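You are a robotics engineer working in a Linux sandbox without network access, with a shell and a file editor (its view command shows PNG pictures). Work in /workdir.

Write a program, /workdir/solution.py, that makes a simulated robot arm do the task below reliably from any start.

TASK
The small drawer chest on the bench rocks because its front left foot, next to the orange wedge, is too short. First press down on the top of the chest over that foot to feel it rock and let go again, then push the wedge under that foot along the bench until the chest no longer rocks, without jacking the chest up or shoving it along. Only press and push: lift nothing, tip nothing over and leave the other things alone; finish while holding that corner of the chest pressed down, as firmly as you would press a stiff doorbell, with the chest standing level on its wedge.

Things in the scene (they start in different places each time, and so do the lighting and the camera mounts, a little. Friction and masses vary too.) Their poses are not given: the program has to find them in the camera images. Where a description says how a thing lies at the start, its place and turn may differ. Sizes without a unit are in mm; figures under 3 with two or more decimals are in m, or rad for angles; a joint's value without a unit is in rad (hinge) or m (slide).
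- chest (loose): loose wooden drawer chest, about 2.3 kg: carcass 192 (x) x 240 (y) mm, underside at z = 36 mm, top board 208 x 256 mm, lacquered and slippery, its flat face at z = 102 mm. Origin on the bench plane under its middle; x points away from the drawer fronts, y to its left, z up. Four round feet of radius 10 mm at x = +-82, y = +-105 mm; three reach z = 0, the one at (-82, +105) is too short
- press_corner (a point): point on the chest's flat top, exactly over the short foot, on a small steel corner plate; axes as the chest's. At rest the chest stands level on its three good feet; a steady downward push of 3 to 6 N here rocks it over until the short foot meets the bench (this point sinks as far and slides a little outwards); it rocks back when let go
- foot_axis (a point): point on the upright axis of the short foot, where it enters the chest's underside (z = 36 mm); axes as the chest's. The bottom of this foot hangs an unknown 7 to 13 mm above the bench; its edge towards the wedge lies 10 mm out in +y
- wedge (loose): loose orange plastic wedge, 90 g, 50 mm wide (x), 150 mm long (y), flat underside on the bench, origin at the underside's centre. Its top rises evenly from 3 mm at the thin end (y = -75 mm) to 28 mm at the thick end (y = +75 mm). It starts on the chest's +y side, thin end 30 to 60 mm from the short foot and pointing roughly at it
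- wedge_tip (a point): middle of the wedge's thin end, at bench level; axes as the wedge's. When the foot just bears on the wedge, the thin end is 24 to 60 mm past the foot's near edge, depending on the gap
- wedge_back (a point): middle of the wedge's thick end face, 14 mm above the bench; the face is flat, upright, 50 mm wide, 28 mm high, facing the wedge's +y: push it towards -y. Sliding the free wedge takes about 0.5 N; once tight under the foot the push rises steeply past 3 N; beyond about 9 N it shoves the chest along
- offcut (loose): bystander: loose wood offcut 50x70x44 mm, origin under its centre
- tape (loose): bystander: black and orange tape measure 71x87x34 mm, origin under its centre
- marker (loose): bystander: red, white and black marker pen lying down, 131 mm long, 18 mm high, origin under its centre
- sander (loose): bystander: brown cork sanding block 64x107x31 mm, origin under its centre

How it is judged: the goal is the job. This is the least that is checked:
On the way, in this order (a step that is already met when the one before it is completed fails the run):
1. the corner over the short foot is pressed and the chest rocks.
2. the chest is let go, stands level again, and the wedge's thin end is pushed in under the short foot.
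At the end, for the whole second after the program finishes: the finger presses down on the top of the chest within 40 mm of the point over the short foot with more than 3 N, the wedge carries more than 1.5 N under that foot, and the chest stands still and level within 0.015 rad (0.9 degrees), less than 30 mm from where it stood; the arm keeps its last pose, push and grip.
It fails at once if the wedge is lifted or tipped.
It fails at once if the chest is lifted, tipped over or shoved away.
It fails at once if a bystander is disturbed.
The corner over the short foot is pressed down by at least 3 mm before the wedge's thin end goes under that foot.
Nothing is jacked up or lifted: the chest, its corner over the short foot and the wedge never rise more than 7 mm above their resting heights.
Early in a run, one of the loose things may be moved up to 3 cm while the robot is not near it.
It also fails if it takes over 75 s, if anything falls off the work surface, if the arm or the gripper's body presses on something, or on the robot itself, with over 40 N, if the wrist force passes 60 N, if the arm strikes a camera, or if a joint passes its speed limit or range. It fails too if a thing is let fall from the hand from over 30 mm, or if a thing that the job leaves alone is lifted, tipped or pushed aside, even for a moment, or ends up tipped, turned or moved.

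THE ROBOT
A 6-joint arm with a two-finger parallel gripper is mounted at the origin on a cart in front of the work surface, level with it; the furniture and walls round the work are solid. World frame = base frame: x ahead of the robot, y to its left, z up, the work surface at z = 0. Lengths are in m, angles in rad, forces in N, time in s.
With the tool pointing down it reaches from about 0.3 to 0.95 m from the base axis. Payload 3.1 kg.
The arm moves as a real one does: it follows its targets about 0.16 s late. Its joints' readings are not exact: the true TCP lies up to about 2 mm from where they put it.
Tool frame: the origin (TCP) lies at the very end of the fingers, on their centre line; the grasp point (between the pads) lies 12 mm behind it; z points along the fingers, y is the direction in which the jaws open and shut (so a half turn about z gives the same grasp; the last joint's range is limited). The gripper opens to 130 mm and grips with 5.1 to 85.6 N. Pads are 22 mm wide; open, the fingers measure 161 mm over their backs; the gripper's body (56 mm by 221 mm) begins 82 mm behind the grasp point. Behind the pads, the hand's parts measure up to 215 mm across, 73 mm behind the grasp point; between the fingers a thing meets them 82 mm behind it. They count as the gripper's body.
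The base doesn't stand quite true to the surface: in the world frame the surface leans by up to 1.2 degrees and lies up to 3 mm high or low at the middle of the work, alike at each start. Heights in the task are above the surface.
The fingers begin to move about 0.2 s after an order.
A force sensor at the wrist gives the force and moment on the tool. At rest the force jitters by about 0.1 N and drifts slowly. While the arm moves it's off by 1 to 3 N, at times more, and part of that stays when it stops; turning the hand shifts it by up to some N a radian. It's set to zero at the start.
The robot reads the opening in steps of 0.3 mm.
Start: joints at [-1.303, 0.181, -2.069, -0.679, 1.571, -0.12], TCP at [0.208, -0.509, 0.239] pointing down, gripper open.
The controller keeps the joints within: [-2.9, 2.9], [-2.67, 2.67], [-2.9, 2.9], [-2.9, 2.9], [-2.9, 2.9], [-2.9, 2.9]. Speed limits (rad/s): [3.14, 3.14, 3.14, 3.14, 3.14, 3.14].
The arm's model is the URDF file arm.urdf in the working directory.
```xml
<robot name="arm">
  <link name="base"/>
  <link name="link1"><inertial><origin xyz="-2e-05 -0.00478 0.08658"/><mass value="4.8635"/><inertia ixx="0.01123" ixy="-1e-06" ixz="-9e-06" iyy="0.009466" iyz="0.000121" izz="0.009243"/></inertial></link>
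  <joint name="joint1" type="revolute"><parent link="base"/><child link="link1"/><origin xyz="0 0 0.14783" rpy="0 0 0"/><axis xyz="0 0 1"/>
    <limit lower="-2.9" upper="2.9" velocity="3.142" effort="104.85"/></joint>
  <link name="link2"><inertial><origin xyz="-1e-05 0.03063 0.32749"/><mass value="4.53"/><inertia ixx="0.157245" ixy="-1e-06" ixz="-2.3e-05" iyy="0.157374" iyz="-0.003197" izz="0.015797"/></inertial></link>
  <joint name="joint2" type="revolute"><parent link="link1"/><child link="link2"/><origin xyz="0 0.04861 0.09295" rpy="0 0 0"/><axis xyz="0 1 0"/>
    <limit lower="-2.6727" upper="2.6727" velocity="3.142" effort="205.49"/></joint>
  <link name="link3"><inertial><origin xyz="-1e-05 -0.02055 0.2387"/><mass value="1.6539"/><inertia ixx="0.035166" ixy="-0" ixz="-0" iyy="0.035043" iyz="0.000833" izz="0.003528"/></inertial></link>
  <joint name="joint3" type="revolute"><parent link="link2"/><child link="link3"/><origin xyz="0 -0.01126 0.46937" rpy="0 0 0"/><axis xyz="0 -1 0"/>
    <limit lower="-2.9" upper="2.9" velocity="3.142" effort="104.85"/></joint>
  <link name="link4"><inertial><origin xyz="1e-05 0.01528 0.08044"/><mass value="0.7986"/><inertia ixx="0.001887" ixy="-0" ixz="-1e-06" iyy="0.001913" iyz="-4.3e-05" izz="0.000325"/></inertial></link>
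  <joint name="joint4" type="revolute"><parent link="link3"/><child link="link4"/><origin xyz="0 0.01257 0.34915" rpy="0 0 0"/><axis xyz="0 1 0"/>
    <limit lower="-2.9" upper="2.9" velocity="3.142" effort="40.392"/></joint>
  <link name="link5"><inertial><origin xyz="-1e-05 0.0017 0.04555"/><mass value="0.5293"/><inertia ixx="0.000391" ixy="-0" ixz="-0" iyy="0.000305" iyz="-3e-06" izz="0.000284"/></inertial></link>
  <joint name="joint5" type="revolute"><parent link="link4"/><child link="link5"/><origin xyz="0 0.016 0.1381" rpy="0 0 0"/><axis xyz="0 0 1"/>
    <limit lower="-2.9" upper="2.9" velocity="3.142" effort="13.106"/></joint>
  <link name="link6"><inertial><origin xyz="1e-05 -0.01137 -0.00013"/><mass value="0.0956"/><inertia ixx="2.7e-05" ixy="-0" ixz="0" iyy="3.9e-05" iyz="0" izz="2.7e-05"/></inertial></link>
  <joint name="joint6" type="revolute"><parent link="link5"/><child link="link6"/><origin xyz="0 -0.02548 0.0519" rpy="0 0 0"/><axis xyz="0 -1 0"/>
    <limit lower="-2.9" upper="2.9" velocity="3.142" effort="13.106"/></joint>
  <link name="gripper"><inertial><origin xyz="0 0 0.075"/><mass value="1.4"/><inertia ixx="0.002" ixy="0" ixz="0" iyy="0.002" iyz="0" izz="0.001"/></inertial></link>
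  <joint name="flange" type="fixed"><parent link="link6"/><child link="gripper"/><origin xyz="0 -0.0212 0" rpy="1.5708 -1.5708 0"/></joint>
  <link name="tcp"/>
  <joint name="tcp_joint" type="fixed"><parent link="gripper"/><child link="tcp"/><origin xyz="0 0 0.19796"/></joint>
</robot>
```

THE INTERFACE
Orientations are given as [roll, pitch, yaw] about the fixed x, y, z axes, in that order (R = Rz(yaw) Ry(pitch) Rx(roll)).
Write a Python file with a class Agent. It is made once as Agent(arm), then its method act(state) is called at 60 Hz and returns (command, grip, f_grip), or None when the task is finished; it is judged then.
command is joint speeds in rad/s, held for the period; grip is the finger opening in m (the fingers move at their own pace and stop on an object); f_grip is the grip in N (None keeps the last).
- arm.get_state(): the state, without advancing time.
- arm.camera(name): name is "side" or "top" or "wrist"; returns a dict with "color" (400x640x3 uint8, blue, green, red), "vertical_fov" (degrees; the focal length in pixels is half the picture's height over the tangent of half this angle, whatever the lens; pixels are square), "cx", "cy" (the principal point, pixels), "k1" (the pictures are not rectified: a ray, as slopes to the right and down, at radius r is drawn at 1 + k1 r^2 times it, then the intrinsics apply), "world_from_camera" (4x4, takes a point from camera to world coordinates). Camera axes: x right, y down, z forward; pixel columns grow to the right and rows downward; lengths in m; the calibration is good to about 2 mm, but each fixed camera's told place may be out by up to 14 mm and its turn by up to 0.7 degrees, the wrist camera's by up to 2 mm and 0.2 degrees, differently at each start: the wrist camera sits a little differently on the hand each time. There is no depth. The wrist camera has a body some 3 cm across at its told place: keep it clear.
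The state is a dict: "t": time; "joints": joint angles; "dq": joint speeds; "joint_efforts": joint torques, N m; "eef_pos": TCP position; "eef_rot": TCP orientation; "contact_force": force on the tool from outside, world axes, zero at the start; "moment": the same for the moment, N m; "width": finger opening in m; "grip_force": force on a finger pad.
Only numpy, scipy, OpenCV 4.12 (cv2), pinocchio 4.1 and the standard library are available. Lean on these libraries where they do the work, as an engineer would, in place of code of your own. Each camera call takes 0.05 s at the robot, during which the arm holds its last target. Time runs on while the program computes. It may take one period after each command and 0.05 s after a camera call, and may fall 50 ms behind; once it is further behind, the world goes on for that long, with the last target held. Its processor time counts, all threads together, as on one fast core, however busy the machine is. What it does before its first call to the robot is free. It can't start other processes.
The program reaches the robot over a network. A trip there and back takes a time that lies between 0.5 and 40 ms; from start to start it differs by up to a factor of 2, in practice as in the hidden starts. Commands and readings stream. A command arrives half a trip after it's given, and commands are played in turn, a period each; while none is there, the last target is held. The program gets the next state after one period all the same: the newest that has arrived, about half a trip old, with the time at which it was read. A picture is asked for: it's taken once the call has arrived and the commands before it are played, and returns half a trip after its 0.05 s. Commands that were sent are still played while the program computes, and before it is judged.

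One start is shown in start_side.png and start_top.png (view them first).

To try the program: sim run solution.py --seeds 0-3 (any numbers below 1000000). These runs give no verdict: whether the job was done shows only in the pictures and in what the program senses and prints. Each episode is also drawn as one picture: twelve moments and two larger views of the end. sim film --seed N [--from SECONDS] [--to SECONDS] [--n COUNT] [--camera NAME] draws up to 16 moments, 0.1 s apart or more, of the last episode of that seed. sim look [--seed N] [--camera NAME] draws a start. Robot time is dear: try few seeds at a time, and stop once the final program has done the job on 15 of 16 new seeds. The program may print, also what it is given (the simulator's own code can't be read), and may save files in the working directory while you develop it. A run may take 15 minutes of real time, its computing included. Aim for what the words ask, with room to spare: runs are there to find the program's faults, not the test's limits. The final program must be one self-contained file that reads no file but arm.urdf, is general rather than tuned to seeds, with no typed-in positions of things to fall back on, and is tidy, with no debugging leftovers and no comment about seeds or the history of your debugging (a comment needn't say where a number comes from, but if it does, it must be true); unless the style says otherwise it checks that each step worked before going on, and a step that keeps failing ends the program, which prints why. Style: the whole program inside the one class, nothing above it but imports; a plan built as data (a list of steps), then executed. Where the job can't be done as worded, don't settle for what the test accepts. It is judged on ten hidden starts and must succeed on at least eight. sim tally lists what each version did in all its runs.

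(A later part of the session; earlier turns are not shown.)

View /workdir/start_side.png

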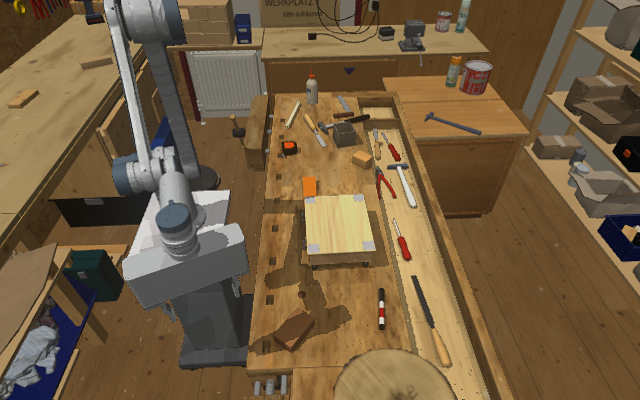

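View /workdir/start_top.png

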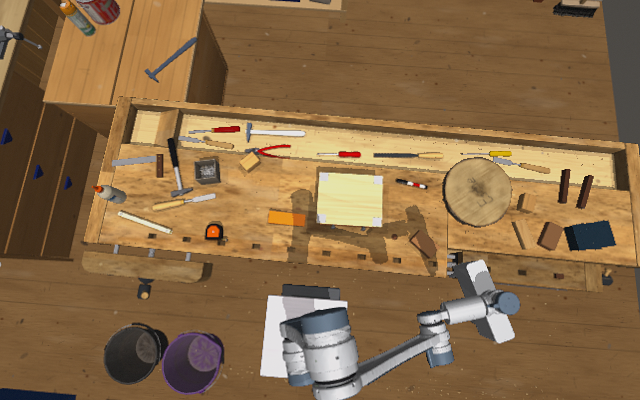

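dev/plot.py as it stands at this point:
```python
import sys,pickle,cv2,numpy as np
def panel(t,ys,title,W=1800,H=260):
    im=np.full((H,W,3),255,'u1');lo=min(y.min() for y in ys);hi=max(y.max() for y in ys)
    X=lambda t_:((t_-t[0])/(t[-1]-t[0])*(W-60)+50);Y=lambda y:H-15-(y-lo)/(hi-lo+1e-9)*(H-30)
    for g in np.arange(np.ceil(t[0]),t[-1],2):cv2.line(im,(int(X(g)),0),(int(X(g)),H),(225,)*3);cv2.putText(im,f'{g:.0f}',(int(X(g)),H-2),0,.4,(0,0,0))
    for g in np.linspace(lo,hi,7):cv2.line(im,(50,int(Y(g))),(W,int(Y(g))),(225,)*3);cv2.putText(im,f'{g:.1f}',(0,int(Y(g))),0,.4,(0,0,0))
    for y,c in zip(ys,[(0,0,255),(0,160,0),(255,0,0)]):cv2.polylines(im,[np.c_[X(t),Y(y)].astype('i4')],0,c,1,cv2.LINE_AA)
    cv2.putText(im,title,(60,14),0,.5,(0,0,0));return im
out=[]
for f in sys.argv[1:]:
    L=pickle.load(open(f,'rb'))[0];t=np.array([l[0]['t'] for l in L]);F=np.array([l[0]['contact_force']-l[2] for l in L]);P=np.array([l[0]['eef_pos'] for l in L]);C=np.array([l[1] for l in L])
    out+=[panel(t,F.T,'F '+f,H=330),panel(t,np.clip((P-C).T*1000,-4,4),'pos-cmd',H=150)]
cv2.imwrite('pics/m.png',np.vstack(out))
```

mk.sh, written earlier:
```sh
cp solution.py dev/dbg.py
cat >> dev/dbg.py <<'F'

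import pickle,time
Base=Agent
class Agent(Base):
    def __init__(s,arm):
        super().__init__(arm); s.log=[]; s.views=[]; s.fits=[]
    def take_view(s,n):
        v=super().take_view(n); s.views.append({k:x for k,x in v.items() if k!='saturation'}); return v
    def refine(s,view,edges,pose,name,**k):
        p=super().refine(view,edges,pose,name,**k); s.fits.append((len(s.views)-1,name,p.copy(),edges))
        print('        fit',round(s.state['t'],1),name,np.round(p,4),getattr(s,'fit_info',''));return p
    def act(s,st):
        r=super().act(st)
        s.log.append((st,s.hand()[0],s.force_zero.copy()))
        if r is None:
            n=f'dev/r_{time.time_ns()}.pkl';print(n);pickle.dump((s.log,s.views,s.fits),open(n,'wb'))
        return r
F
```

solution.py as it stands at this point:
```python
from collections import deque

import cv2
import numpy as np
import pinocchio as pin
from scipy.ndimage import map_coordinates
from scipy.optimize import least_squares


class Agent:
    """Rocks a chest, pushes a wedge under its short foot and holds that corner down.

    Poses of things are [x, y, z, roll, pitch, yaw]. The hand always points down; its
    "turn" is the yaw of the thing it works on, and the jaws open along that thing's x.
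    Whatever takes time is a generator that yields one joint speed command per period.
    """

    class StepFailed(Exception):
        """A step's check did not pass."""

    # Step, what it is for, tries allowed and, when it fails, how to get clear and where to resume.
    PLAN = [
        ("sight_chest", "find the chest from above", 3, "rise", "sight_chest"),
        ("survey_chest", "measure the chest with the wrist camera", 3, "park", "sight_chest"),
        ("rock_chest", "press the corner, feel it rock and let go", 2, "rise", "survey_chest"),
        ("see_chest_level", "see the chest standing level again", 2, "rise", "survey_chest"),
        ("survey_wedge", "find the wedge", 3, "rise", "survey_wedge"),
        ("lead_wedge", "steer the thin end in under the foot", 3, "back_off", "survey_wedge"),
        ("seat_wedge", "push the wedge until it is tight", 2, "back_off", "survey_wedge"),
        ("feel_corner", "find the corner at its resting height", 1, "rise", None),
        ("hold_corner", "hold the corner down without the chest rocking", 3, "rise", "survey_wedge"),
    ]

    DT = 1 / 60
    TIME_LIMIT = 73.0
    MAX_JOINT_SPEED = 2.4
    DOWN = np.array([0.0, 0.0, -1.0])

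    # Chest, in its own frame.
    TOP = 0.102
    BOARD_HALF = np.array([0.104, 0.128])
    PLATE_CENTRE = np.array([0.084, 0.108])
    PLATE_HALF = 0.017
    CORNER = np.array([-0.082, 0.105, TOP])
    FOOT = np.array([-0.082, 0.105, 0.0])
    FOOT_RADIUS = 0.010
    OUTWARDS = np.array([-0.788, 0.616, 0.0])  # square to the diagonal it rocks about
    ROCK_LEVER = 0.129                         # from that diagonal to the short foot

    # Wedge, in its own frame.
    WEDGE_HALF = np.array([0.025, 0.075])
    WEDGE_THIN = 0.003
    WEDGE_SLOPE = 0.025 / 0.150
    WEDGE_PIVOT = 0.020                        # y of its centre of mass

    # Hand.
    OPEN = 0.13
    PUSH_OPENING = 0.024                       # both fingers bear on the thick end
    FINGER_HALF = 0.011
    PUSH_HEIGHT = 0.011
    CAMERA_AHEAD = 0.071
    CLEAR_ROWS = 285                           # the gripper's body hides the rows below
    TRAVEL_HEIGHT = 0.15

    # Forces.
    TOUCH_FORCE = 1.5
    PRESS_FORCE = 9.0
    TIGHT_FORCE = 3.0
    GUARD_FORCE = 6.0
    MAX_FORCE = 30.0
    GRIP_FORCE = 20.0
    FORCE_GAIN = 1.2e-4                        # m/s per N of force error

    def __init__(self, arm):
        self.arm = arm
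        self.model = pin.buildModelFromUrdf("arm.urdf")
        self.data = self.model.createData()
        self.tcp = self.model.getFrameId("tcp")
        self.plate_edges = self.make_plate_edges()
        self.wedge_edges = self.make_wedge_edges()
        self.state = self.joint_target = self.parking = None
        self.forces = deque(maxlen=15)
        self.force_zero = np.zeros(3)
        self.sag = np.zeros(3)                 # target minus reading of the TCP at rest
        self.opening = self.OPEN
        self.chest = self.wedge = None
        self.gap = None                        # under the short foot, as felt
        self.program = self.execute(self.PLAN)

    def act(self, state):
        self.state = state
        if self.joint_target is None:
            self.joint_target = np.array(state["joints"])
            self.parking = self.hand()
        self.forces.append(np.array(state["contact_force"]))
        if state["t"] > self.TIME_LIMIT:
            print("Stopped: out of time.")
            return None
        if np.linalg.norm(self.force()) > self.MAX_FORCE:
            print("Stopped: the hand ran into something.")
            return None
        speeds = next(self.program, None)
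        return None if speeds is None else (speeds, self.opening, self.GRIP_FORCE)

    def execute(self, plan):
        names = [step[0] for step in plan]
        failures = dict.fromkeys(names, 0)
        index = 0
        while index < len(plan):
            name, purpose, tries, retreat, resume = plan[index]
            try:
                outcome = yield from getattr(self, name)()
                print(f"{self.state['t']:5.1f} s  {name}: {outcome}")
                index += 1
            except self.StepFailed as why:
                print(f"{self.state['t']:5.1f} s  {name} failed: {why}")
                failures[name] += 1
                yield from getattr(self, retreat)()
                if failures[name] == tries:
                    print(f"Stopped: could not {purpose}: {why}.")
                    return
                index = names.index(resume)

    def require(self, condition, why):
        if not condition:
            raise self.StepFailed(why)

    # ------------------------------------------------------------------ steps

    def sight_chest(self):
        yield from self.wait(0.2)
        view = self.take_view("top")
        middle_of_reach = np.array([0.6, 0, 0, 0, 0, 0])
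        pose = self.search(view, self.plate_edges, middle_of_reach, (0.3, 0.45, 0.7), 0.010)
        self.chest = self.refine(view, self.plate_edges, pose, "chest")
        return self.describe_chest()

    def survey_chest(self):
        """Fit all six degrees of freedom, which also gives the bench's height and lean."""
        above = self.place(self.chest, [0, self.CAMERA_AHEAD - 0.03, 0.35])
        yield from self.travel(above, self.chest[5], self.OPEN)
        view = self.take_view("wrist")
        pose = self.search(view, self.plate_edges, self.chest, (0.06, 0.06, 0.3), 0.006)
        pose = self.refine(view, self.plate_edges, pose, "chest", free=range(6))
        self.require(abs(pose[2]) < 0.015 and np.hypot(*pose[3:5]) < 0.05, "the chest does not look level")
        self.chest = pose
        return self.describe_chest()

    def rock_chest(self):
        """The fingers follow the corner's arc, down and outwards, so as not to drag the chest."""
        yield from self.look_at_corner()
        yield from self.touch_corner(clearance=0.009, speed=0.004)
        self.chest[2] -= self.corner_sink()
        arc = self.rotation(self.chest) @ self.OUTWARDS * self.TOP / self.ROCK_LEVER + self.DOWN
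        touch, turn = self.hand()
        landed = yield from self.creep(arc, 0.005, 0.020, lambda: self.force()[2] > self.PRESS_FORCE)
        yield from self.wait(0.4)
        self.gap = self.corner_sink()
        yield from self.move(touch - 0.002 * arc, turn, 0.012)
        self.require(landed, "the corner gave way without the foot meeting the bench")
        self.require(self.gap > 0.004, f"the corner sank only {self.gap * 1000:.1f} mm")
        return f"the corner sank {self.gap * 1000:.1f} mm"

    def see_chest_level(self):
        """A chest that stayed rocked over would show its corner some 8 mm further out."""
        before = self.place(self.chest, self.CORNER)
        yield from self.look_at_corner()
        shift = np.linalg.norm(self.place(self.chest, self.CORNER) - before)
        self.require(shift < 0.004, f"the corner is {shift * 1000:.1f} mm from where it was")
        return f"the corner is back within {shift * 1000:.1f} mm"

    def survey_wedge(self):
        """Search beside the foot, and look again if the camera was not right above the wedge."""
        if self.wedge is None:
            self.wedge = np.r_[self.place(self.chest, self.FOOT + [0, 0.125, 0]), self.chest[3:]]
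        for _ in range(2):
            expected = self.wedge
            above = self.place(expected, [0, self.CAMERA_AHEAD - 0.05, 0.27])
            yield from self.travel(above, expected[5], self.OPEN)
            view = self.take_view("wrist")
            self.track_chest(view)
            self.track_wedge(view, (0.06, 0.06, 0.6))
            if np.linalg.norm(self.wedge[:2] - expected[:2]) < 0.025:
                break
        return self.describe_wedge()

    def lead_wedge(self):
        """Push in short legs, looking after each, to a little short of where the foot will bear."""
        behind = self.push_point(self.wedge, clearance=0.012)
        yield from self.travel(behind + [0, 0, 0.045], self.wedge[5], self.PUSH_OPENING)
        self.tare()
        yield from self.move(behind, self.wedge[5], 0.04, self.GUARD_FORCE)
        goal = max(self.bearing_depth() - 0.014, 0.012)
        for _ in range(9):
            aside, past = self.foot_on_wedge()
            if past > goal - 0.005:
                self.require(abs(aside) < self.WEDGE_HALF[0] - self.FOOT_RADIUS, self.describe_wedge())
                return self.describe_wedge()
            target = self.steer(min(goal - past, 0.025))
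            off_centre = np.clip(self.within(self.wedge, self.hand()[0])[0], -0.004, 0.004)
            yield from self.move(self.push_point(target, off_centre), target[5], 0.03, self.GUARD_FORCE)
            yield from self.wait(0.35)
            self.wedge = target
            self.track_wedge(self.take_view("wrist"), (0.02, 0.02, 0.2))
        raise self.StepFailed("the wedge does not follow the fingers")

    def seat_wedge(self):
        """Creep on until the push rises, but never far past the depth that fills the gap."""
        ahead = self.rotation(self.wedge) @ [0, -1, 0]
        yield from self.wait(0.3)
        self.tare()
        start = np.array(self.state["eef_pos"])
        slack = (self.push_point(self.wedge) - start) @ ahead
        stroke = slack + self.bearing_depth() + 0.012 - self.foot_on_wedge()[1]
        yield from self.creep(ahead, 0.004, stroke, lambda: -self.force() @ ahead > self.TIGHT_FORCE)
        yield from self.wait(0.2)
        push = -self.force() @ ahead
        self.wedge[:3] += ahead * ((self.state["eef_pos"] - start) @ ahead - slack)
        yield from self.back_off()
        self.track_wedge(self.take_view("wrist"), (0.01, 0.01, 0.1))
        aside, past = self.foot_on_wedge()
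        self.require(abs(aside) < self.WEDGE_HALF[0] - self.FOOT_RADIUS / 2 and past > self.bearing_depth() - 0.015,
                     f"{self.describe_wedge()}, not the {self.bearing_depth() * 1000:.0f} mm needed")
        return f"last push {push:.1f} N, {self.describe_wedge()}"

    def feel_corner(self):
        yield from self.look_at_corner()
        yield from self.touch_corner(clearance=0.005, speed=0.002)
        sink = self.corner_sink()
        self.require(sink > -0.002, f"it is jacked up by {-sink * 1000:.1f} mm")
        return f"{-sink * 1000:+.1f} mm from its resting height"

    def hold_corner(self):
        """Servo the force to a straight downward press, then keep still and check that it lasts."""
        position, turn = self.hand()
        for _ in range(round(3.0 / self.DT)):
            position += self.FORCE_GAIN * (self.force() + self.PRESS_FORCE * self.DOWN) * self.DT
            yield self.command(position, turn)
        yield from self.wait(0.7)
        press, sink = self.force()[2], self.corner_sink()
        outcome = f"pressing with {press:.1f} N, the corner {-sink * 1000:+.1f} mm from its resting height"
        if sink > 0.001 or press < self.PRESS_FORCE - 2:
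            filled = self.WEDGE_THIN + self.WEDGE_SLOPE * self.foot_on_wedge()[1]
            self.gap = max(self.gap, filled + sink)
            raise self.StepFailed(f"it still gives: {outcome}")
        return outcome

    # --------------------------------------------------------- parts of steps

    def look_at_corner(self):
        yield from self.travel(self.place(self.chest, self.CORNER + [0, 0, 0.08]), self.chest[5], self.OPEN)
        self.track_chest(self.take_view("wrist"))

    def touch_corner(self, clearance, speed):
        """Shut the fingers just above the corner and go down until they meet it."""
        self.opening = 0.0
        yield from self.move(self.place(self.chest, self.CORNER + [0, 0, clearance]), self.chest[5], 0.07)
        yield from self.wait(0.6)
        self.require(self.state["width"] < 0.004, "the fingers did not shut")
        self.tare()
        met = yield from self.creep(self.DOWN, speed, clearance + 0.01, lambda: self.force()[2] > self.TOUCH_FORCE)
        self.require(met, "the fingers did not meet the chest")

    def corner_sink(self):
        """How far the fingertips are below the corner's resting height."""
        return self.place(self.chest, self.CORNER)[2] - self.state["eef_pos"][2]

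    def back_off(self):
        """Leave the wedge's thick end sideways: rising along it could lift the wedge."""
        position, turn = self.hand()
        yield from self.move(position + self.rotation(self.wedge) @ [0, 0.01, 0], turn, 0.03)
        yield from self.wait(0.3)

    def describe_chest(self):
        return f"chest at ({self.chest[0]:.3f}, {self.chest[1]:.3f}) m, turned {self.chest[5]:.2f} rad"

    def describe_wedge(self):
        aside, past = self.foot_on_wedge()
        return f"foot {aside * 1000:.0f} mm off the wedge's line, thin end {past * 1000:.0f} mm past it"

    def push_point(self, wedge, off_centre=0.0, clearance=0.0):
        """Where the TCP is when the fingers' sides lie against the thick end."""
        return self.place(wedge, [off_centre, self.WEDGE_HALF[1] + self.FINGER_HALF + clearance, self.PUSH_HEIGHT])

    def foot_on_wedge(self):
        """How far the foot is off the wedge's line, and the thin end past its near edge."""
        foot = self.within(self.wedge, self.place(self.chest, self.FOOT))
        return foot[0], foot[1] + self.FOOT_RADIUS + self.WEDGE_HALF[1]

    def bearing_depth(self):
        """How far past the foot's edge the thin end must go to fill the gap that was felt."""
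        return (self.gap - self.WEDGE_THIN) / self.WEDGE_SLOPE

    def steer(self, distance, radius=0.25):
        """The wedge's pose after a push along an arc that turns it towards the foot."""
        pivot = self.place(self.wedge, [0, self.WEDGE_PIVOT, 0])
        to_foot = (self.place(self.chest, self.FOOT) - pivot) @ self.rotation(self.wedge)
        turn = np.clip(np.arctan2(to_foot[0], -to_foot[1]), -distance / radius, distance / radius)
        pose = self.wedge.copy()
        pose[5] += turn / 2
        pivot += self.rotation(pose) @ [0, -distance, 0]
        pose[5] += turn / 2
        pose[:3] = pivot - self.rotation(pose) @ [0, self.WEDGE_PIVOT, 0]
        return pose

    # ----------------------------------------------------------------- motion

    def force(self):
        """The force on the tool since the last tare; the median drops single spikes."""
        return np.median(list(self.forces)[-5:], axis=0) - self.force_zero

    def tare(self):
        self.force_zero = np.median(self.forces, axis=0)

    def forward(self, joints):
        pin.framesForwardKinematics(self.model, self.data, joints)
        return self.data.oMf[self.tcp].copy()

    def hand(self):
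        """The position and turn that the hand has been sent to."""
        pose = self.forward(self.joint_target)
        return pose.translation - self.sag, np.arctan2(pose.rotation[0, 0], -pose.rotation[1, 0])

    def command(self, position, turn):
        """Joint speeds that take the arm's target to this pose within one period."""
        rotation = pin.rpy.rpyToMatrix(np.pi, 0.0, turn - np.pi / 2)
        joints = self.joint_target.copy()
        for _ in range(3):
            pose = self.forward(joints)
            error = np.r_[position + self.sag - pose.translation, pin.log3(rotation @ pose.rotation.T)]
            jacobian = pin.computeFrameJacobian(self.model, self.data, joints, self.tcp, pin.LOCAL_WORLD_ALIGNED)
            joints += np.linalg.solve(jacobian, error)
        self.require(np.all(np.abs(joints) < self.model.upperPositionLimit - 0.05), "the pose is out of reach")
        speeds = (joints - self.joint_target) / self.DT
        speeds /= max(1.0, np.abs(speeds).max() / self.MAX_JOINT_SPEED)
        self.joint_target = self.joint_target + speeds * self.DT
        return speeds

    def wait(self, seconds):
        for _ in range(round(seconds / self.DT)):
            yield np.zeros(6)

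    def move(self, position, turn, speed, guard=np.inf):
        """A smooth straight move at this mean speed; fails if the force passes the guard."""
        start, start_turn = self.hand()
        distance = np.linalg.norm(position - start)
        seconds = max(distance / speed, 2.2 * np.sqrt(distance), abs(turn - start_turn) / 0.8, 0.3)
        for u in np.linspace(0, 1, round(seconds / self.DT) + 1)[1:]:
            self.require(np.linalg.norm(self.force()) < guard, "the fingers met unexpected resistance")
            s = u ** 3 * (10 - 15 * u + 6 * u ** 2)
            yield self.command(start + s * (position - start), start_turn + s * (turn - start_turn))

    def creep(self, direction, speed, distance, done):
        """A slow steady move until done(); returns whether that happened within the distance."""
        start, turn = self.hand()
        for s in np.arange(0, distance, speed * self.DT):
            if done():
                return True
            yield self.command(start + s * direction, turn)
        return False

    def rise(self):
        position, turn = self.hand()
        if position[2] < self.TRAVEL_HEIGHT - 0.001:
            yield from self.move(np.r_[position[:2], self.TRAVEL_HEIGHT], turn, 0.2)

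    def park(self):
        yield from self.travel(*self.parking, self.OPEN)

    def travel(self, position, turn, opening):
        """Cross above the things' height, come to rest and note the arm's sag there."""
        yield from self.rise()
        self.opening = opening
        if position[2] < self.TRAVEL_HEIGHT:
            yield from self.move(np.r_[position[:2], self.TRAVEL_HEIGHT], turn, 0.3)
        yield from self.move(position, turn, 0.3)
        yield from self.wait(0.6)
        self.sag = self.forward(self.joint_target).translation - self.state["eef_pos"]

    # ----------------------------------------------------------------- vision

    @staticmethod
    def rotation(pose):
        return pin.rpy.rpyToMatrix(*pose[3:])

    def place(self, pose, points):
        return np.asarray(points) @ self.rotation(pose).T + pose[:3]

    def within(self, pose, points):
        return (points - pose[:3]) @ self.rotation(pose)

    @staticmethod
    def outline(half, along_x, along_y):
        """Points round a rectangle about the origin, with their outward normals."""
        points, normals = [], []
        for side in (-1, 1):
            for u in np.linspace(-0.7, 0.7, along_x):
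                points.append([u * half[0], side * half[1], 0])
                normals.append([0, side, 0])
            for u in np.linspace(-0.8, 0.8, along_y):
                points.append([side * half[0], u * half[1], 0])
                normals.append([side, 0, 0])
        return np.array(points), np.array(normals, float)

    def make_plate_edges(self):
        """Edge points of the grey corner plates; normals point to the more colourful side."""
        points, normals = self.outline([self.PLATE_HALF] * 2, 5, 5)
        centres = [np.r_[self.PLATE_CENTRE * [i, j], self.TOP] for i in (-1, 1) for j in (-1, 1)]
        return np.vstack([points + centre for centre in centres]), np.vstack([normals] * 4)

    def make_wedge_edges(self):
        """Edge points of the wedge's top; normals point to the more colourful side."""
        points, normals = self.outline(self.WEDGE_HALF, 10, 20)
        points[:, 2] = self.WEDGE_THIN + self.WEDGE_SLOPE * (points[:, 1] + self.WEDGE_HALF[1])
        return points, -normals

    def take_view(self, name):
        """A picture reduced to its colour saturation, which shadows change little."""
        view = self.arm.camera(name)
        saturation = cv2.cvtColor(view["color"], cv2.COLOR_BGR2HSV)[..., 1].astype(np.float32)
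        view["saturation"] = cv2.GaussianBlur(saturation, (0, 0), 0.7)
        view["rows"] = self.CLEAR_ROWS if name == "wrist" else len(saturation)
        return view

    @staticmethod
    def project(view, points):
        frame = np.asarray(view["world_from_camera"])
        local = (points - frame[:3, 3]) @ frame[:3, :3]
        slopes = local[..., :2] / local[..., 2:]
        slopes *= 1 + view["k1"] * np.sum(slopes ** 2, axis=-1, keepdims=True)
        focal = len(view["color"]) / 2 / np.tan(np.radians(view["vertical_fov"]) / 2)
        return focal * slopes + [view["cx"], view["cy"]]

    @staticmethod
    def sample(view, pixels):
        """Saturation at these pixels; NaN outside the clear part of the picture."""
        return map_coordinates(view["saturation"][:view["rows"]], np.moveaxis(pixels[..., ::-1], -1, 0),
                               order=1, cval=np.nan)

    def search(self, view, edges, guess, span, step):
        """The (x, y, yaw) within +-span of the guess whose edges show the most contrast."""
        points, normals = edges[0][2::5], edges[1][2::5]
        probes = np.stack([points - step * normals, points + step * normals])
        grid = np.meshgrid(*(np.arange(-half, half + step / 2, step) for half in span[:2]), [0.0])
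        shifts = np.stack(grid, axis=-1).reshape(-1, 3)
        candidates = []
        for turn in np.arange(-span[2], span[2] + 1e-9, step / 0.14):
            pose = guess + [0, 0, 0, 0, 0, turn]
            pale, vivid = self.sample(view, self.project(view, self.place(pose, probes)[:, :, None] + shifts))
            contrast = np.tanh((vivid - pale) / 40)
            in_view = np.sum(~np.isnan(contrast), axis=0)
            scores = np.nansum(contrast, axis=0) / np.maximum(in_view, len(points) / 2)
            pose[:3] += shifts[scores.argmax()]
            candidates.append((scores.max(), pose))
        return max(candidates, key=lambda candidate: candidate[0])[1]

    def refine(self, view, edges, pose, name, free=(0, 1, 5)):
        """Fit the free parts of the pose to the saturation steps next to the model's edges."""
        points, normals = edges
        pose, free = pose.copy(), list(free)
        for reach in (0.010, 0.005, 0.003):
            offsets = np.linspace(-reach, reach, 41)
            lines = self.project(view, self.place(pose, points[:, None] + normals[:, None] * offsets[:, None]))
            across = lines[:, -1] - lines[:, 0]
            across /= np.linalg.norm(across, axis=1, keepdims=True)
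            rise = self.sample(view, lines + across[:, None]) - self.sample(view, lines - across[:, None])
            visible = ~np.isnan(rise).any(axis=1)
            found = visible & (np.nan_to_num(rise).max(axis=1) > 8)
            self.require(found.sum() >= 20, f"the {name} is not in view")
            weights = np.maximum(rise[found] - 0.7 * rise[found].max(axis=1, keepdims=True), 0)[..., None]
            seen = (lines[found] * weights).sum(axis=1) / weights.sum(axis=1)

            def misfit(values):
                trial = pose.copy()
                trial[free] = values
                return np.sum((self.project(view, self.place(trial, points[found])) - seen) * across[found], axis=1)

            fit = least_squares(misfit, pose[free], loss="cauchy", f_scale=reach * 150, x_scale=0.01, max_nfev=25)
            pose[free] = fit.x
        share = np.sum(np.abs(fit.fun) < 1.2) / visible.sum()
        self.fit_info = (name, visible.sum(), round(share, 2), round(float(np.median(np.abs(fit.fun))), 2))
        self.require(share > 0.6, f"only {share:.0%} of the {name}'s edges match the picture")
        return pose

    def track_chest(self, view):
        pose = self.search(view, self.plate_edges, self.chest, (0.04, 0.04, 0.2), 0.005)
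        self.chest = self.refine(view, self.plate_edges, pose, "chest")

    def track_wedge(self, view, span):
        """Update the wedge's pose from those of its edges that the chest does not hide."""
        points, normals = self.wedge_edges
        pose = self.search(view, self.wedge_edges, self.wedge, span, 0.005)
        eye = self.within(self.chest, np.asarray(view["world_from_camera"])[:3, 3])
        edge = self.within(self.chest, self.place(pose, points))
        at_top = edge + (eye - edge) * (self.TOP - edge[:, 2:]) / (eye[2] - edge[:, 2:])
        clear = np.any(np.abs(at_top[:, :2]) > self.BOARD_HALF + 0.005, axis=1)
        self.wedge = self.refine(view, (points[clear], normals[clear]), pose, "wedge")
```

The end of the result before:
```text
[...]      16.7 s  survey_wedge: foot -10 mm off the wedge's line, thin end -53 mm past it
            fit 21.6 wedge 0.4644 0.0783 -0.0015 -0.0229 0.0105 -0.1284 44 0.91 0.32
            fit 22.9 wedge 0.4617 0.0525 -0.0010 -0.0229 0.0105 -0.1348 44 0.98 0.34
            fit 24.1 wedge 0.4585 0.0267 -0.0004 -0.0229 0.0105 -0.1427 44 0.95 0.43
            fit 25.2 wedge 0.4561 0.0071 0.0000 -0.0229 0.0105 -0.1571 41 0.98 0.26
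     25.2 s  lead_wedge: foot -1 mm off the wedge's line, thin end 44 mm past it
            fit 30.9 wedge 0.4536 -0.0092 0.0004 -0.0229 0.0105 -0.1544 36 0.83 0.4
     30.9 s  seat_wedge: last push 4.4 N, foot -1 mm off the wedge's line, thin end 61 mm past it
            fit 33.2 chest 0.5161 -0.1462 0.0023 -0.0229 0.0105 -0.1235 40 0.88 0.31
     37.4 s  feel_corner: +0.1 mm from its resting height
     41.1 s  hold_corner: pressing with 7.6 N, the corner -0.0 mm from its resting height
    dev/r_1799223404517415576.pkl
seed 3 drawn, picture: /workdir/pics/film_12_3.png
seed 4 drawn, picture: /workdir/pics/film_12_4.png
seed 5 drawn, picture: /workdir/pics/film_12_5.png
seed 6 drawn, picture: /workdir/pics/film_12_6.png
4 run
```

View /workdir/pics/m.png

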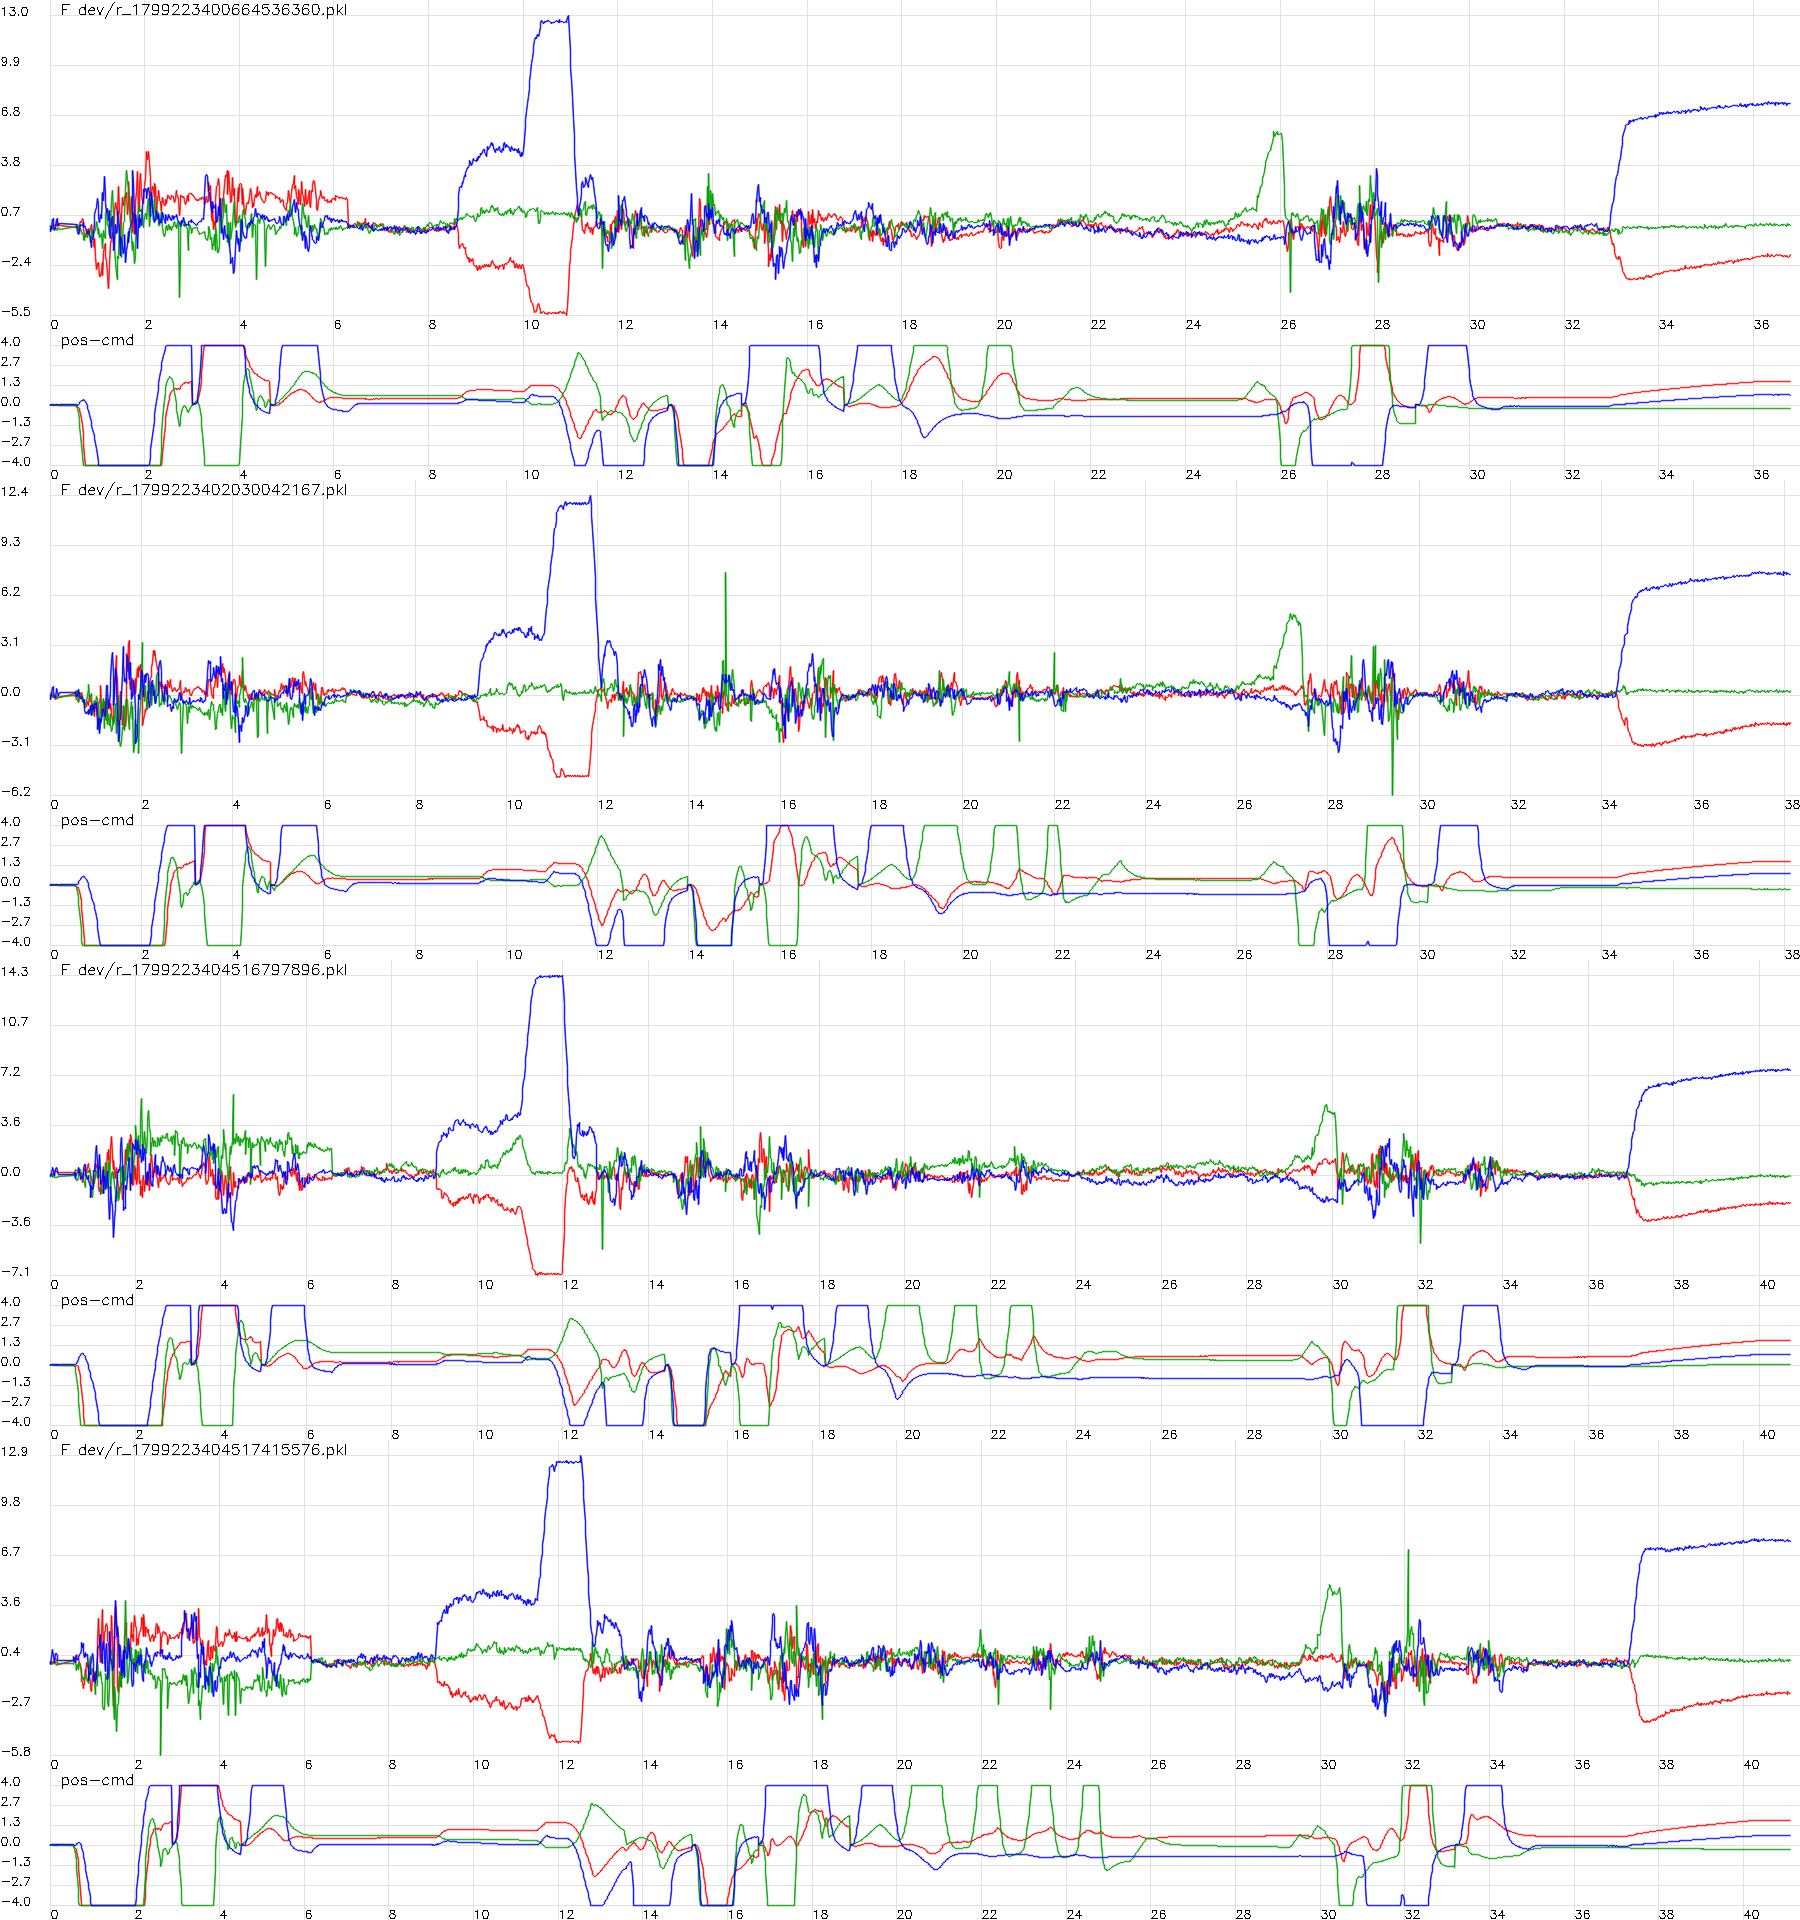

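```bash
cd /workdir; python3 - <<'E'
s=open('solution.py').read()
def rep(x,y):
    global s
    assert s.count(x)==1,x
    s=s.replace(x,y)
rep("    FORCE_GAIN = 1.2e-4                        # m/s per N of force error\n","    FORCE_GAIN = np.array([5e-4, 5e-4, 2e-4])  # m/s per N; the arm is softer sideways\n")
rep("        self.gap = None                        # under the short foot, as felt\n","        self.rest_height = None                # of the corner, as felt\n        self.gap = None                        # under the short foot, as felt\n")
rep('''        yield from self.touch_corner(clearance=0.009, speed=0.004)
        self.chest[2] -= self.corner_sink()
''','''        yield from self.touch_corner(self.place(self.chest, self.CORNER)[2] + 0.008, 0.004)
        self.rest_height = self.state["eef_pos"][2]
''')
rep("touch_corner(clearance=0.005, speed=0.002)","touch_corner(self.rest_height + 0.005, 0.002)")
rep('''def touch_corner(self, clearance, speed):
        """Shut the fingers just above the corner and go down until they meet it."""''','''def touch_corner(self, height, speed):
        """Shut the fingers at this height over the corner and go down until they meet it."""''')
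rep("self.place(self.chest, self.CORNER + [0, 0, clearance]), self.chest[5], 0.07)","np.r_[self.place(self.chest, self.CORNER)[:2], height], self.chest[5], 0.07)")
rep("speed, clearance + 0.01, lambda","speed, 0.018, lambda")
rep('return self.place(self.chest, self.CORNER)[2] - self.state["eef_pos"][2]','return self.rest_height - self.state["eef_pos"][2]')
rep('''        share = np.sum(np.abs(fit.fun) < 1.2) / visible.sum()
        self.fit_info = (name, visible.sum(), round(share, 2), round(float(np.median(np.abs(fit.fun))), 2))
        self.require(share > 0.6, f"only {share:.0%} of the {name}'s edges match the picture")
''','''        matched = normals[found][np.abs(fit.fun) < 1.5]
        share = len(matched) / visible.sum()
        self.require(share > 0.6, f"only {share:.0%} of the {name}'s edges match the picture")
        self.require(np.abs(matched[:, :2]).sum(axis=0).min() >= 4, f"the {name}'s edges match one way only")
''')
rep('''        """Leave the wedge's thick end sideways: rising along it could lift the wedge."""''','''        """Draw back from the wedge's thick end: rising along it could lift the wedge."""''')
open('solution.py','w').write(s)
E
mv dev/r_* dev/old; sh dev/mk.sh
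cp dev/dbg.py dev/fault.py; cat >> dev/fault.py <<'E'
B2=Agent
class Agent(B2):
    """first knocks the wedge off line, then skips the first seating"""
    n=0;m=0
    def lead_wedge(s):
        s.m+=1
        if s.m==1:
            w=s.wedge;sg=-np.sign(s.foot_on_wedge()[0])
            b=s.push_point(w,clearance=.012)
            yield from s.travel(b+[0,0,.045],w[5],s.PUSH_OPENING)
            yield from s.move(b,w[5],.04)
            s.FOOT=B2.FOOT+[sg*.08,0,0]; t=s.steer(.015,.1); s.FOOT=B2.FOOT
            yield from s.move(s.push_point(w),w[5],.03)
            yield from s.move(s.push_point(t),t[5],.03)
            yield from s.wait(.3)
            raise s.StepFailed('injected knock')
        return (yield from super().lead_wedge())
    def seat_wedge(s):
        s.n+=1
        if s.n==1:
            yield from s.back_off(); return 'injected skip'
        return (yield from super().seat_wedge())
E
sim run dev/fault.py --seeds 7-8; python3 dev/plot.py dev/r_*.pkl
```

View /workdir/pics/m.png

```text
seed 7: ran (36.63 s, 0.4 s of it while the program computed)
  peaks (forces smoothed over 0.04 s; joint_speed as a share of its limit): {'wrist_N': 14.47, 'joint_speed': 0.53}
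  printed:
            fit 0.2 chest 0.5689 -0.0950 0.0000 0.0000 0.0000 -0.1672
      0.2 s  sight_chest: chest at (0.569, -0.095) m, turned -0.17 rad
            fit 3.1 chest 0.5624 -0.0994 0.0035 -0.0248 0.0084 -0.1739
      3.1 s  survey_chest: chest at (0.562, -0.099) m, turned -0.17 rad
            fit 4.8 chest 0.5630 -0.0991 0.0035 -0.0248 0.0084 -0.1745
     12.4 s  rock_chest: the corner sank 8.4 mm
            fit 13.9 chest 0.5628 -0.0991 0.0035 -0.0248 0.0084 -0.1758
     13.9 s  see_chest_level: the corner is back within 0.1 mm
            fit 15.4 chest 0.5633 -0.0985 0.0035 -0.0248 0.0084 -0.1751
            fit 15.4 wedge 0.5289 0.1325 -0.0015 -0.0248 0.0084 -0.0853
     15.4 s  survey_wedge: foot -18 mm off the wedge's line, thin end -30 mm past it
     20.0 s  lead_wedge failed: injected knock
            fit 22.9 chest 0.5634 -0.0986 0.0035 -0.0248 0.0084 -0.1740
            fit 22.9 wedge 0.5308 0.1163 -0.0015 -0.0248 0.0084 0.0509
     22.9 s  survey_wedge: foot -35 mm off the wedge's line, thin end -11 mm past it
            fit 27.7 wedge 0.5293 0.0901 -0.0009 -0.0248 0.0084 -0.0445
            fit 28.4 wedge 0.5290 0.0819 -0.0007 -0.0248 0.0084 -0.0651
     28.4 s  lead_wedge failed: foot -24 mm off the wedge's line, thin end 20 mm past it
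            fit 31.3 chest 0.5632 -0.0988 0.0035 -0.0248 0.0084 -0.1745
            fit 31.3 wedge 0.5280 0.0816 -0.0007 -0.0248 0.0084 -0.0651
     31.3 s  survey_wedge: foot -23 mm off the wedge's line, thin end 20 mm past it
     34.6 s  lead_wedge failed: foot -23 mm off the wedge's line, thin end 20 mm past it
    Stopped: could not steer the thin end in under the foot: foot -23 mm off the wedge's line, thin end 20 mm past it.
    dev/r_1799223464756802853.pkl
seed 8: ran (67.58 s, 0.42 s of it while the program computed)
  peaks (forces smoothed over 0.04 s; joint_speed as a share of its limit): {'wrist_N': 14.29, 'joint_speed': 0.49}
  printed:
            fit 0.2 chest 0.5228 -0.0377 0.0000 0.0000 0.0000 0.0082
      0.2 s  sight_chest: chest at (0.523, -0.038) m, turned 0.01 rad
            fit 3.2 chest 0.5184 -0.0337 0.0022 -0.0199 0.0185 0.0080
      3.2 s  survey_chest: chest at (0.518, -0.034) m, turned 0.01 rad
            fit 4.8 chest 0.5188 -0.0335 0.0022 -0.0199 0.0185 0.0081
     13.5 s  rock_chest: the corner sank 11.8 mm
            fit 15.0 chest 0.5188 -0.0335 0.0022 -0.0199 0.0185 0.0088
     15.0 s  see_chest_level: the corner is back within 0.0 mm
            fit 16.6 chest 0.5191 -0.0333 0.0022 -0.0199 0.0185 0.0083
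            fit 16.6 wedge 0.4336 0.2004 -0.0009 -0.0199 0.0185 -0.1115
     16.6 s  survey_wedge: foot 17 mm off the wedge's line, thin end -43 mm past it
     21.2 s  lead_wedge failed: injected knock
            fit 24.0 chest 0.5192 -0.0332 0.0022 -0.0199 0.0185 0.0084
            fit 24.0 wedge 0.4293 0.1840 -0.0009 -0.0199 0.0185 -0.2515
     24.0 s  survey_wedge: foot 35 mm off the wedge's line, thin end -23 mm past it
            fit 28.9 wedge 0.4284 0.1575 -0.0004 -0.0199 0.0185 -0.1505
            fit 30.2 wedge 0.4280 0.1310 0.0001 -0.0199 0.0185 -0.0522
            fit 31.1 wedge 0.4294 0.1157 0.0004 -0.0199 0.0185 -0.0011
     31.1 s  lead_wedge: foot 7 mm off the wedge's line, thin end 40 mm past it
     31.8 s  seat_wedge: injected skip
            fit 34.0 chest 0.5187 -0.0335 0.0022 -0.0199 0.0185 0.0088
     38.4 s  feel_corner: +0.0 mm from its resting height
     42.1 s  hold_corner failed: it still gives: pressing with 6.7 N, the corner -2.8 mm from its resting height
            fit 44.0 chest 0.5189 -0.0335 0.0022 -0.0199 0.0185 0.0067
            fit 44.0 wedge 0.4284 0.1156 0.0004 -0.0199 0.0185 -0.0060
     44.0 s  survey_wedge: foot 8 mm off the wedge's line, thin end 40 mm past it
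     47.3 s  lead_wedge: foot 8 mm off the wedge's line, thin end 40 mm past it
            fit 56.0 wedge 0.4290 0.0970 0.0007 -0.0199 0.0185 -0.0024
     56.0 s  seat_wedge: last push 3.9 N, foot 7 mm off the wedge's line, thin end 59 mm past it
            fit 58.2 chest 0.5192 -0.0344 0.0022 -0.0199 0.0185 0.0117
     62.5 s  feel_corner: +0.1 mm from its resting height
     66.2 s  hold_corner: pressing with 8.4 N, the corner -0.1 mm from its resting height
    dev/r_1799223491720399908.pkl
seed 7 drawn, picture: /workdir/pics/film_14_7.png
seed 8 drawn, picture: /workdir/pics/film_14_8.png
2 run
```

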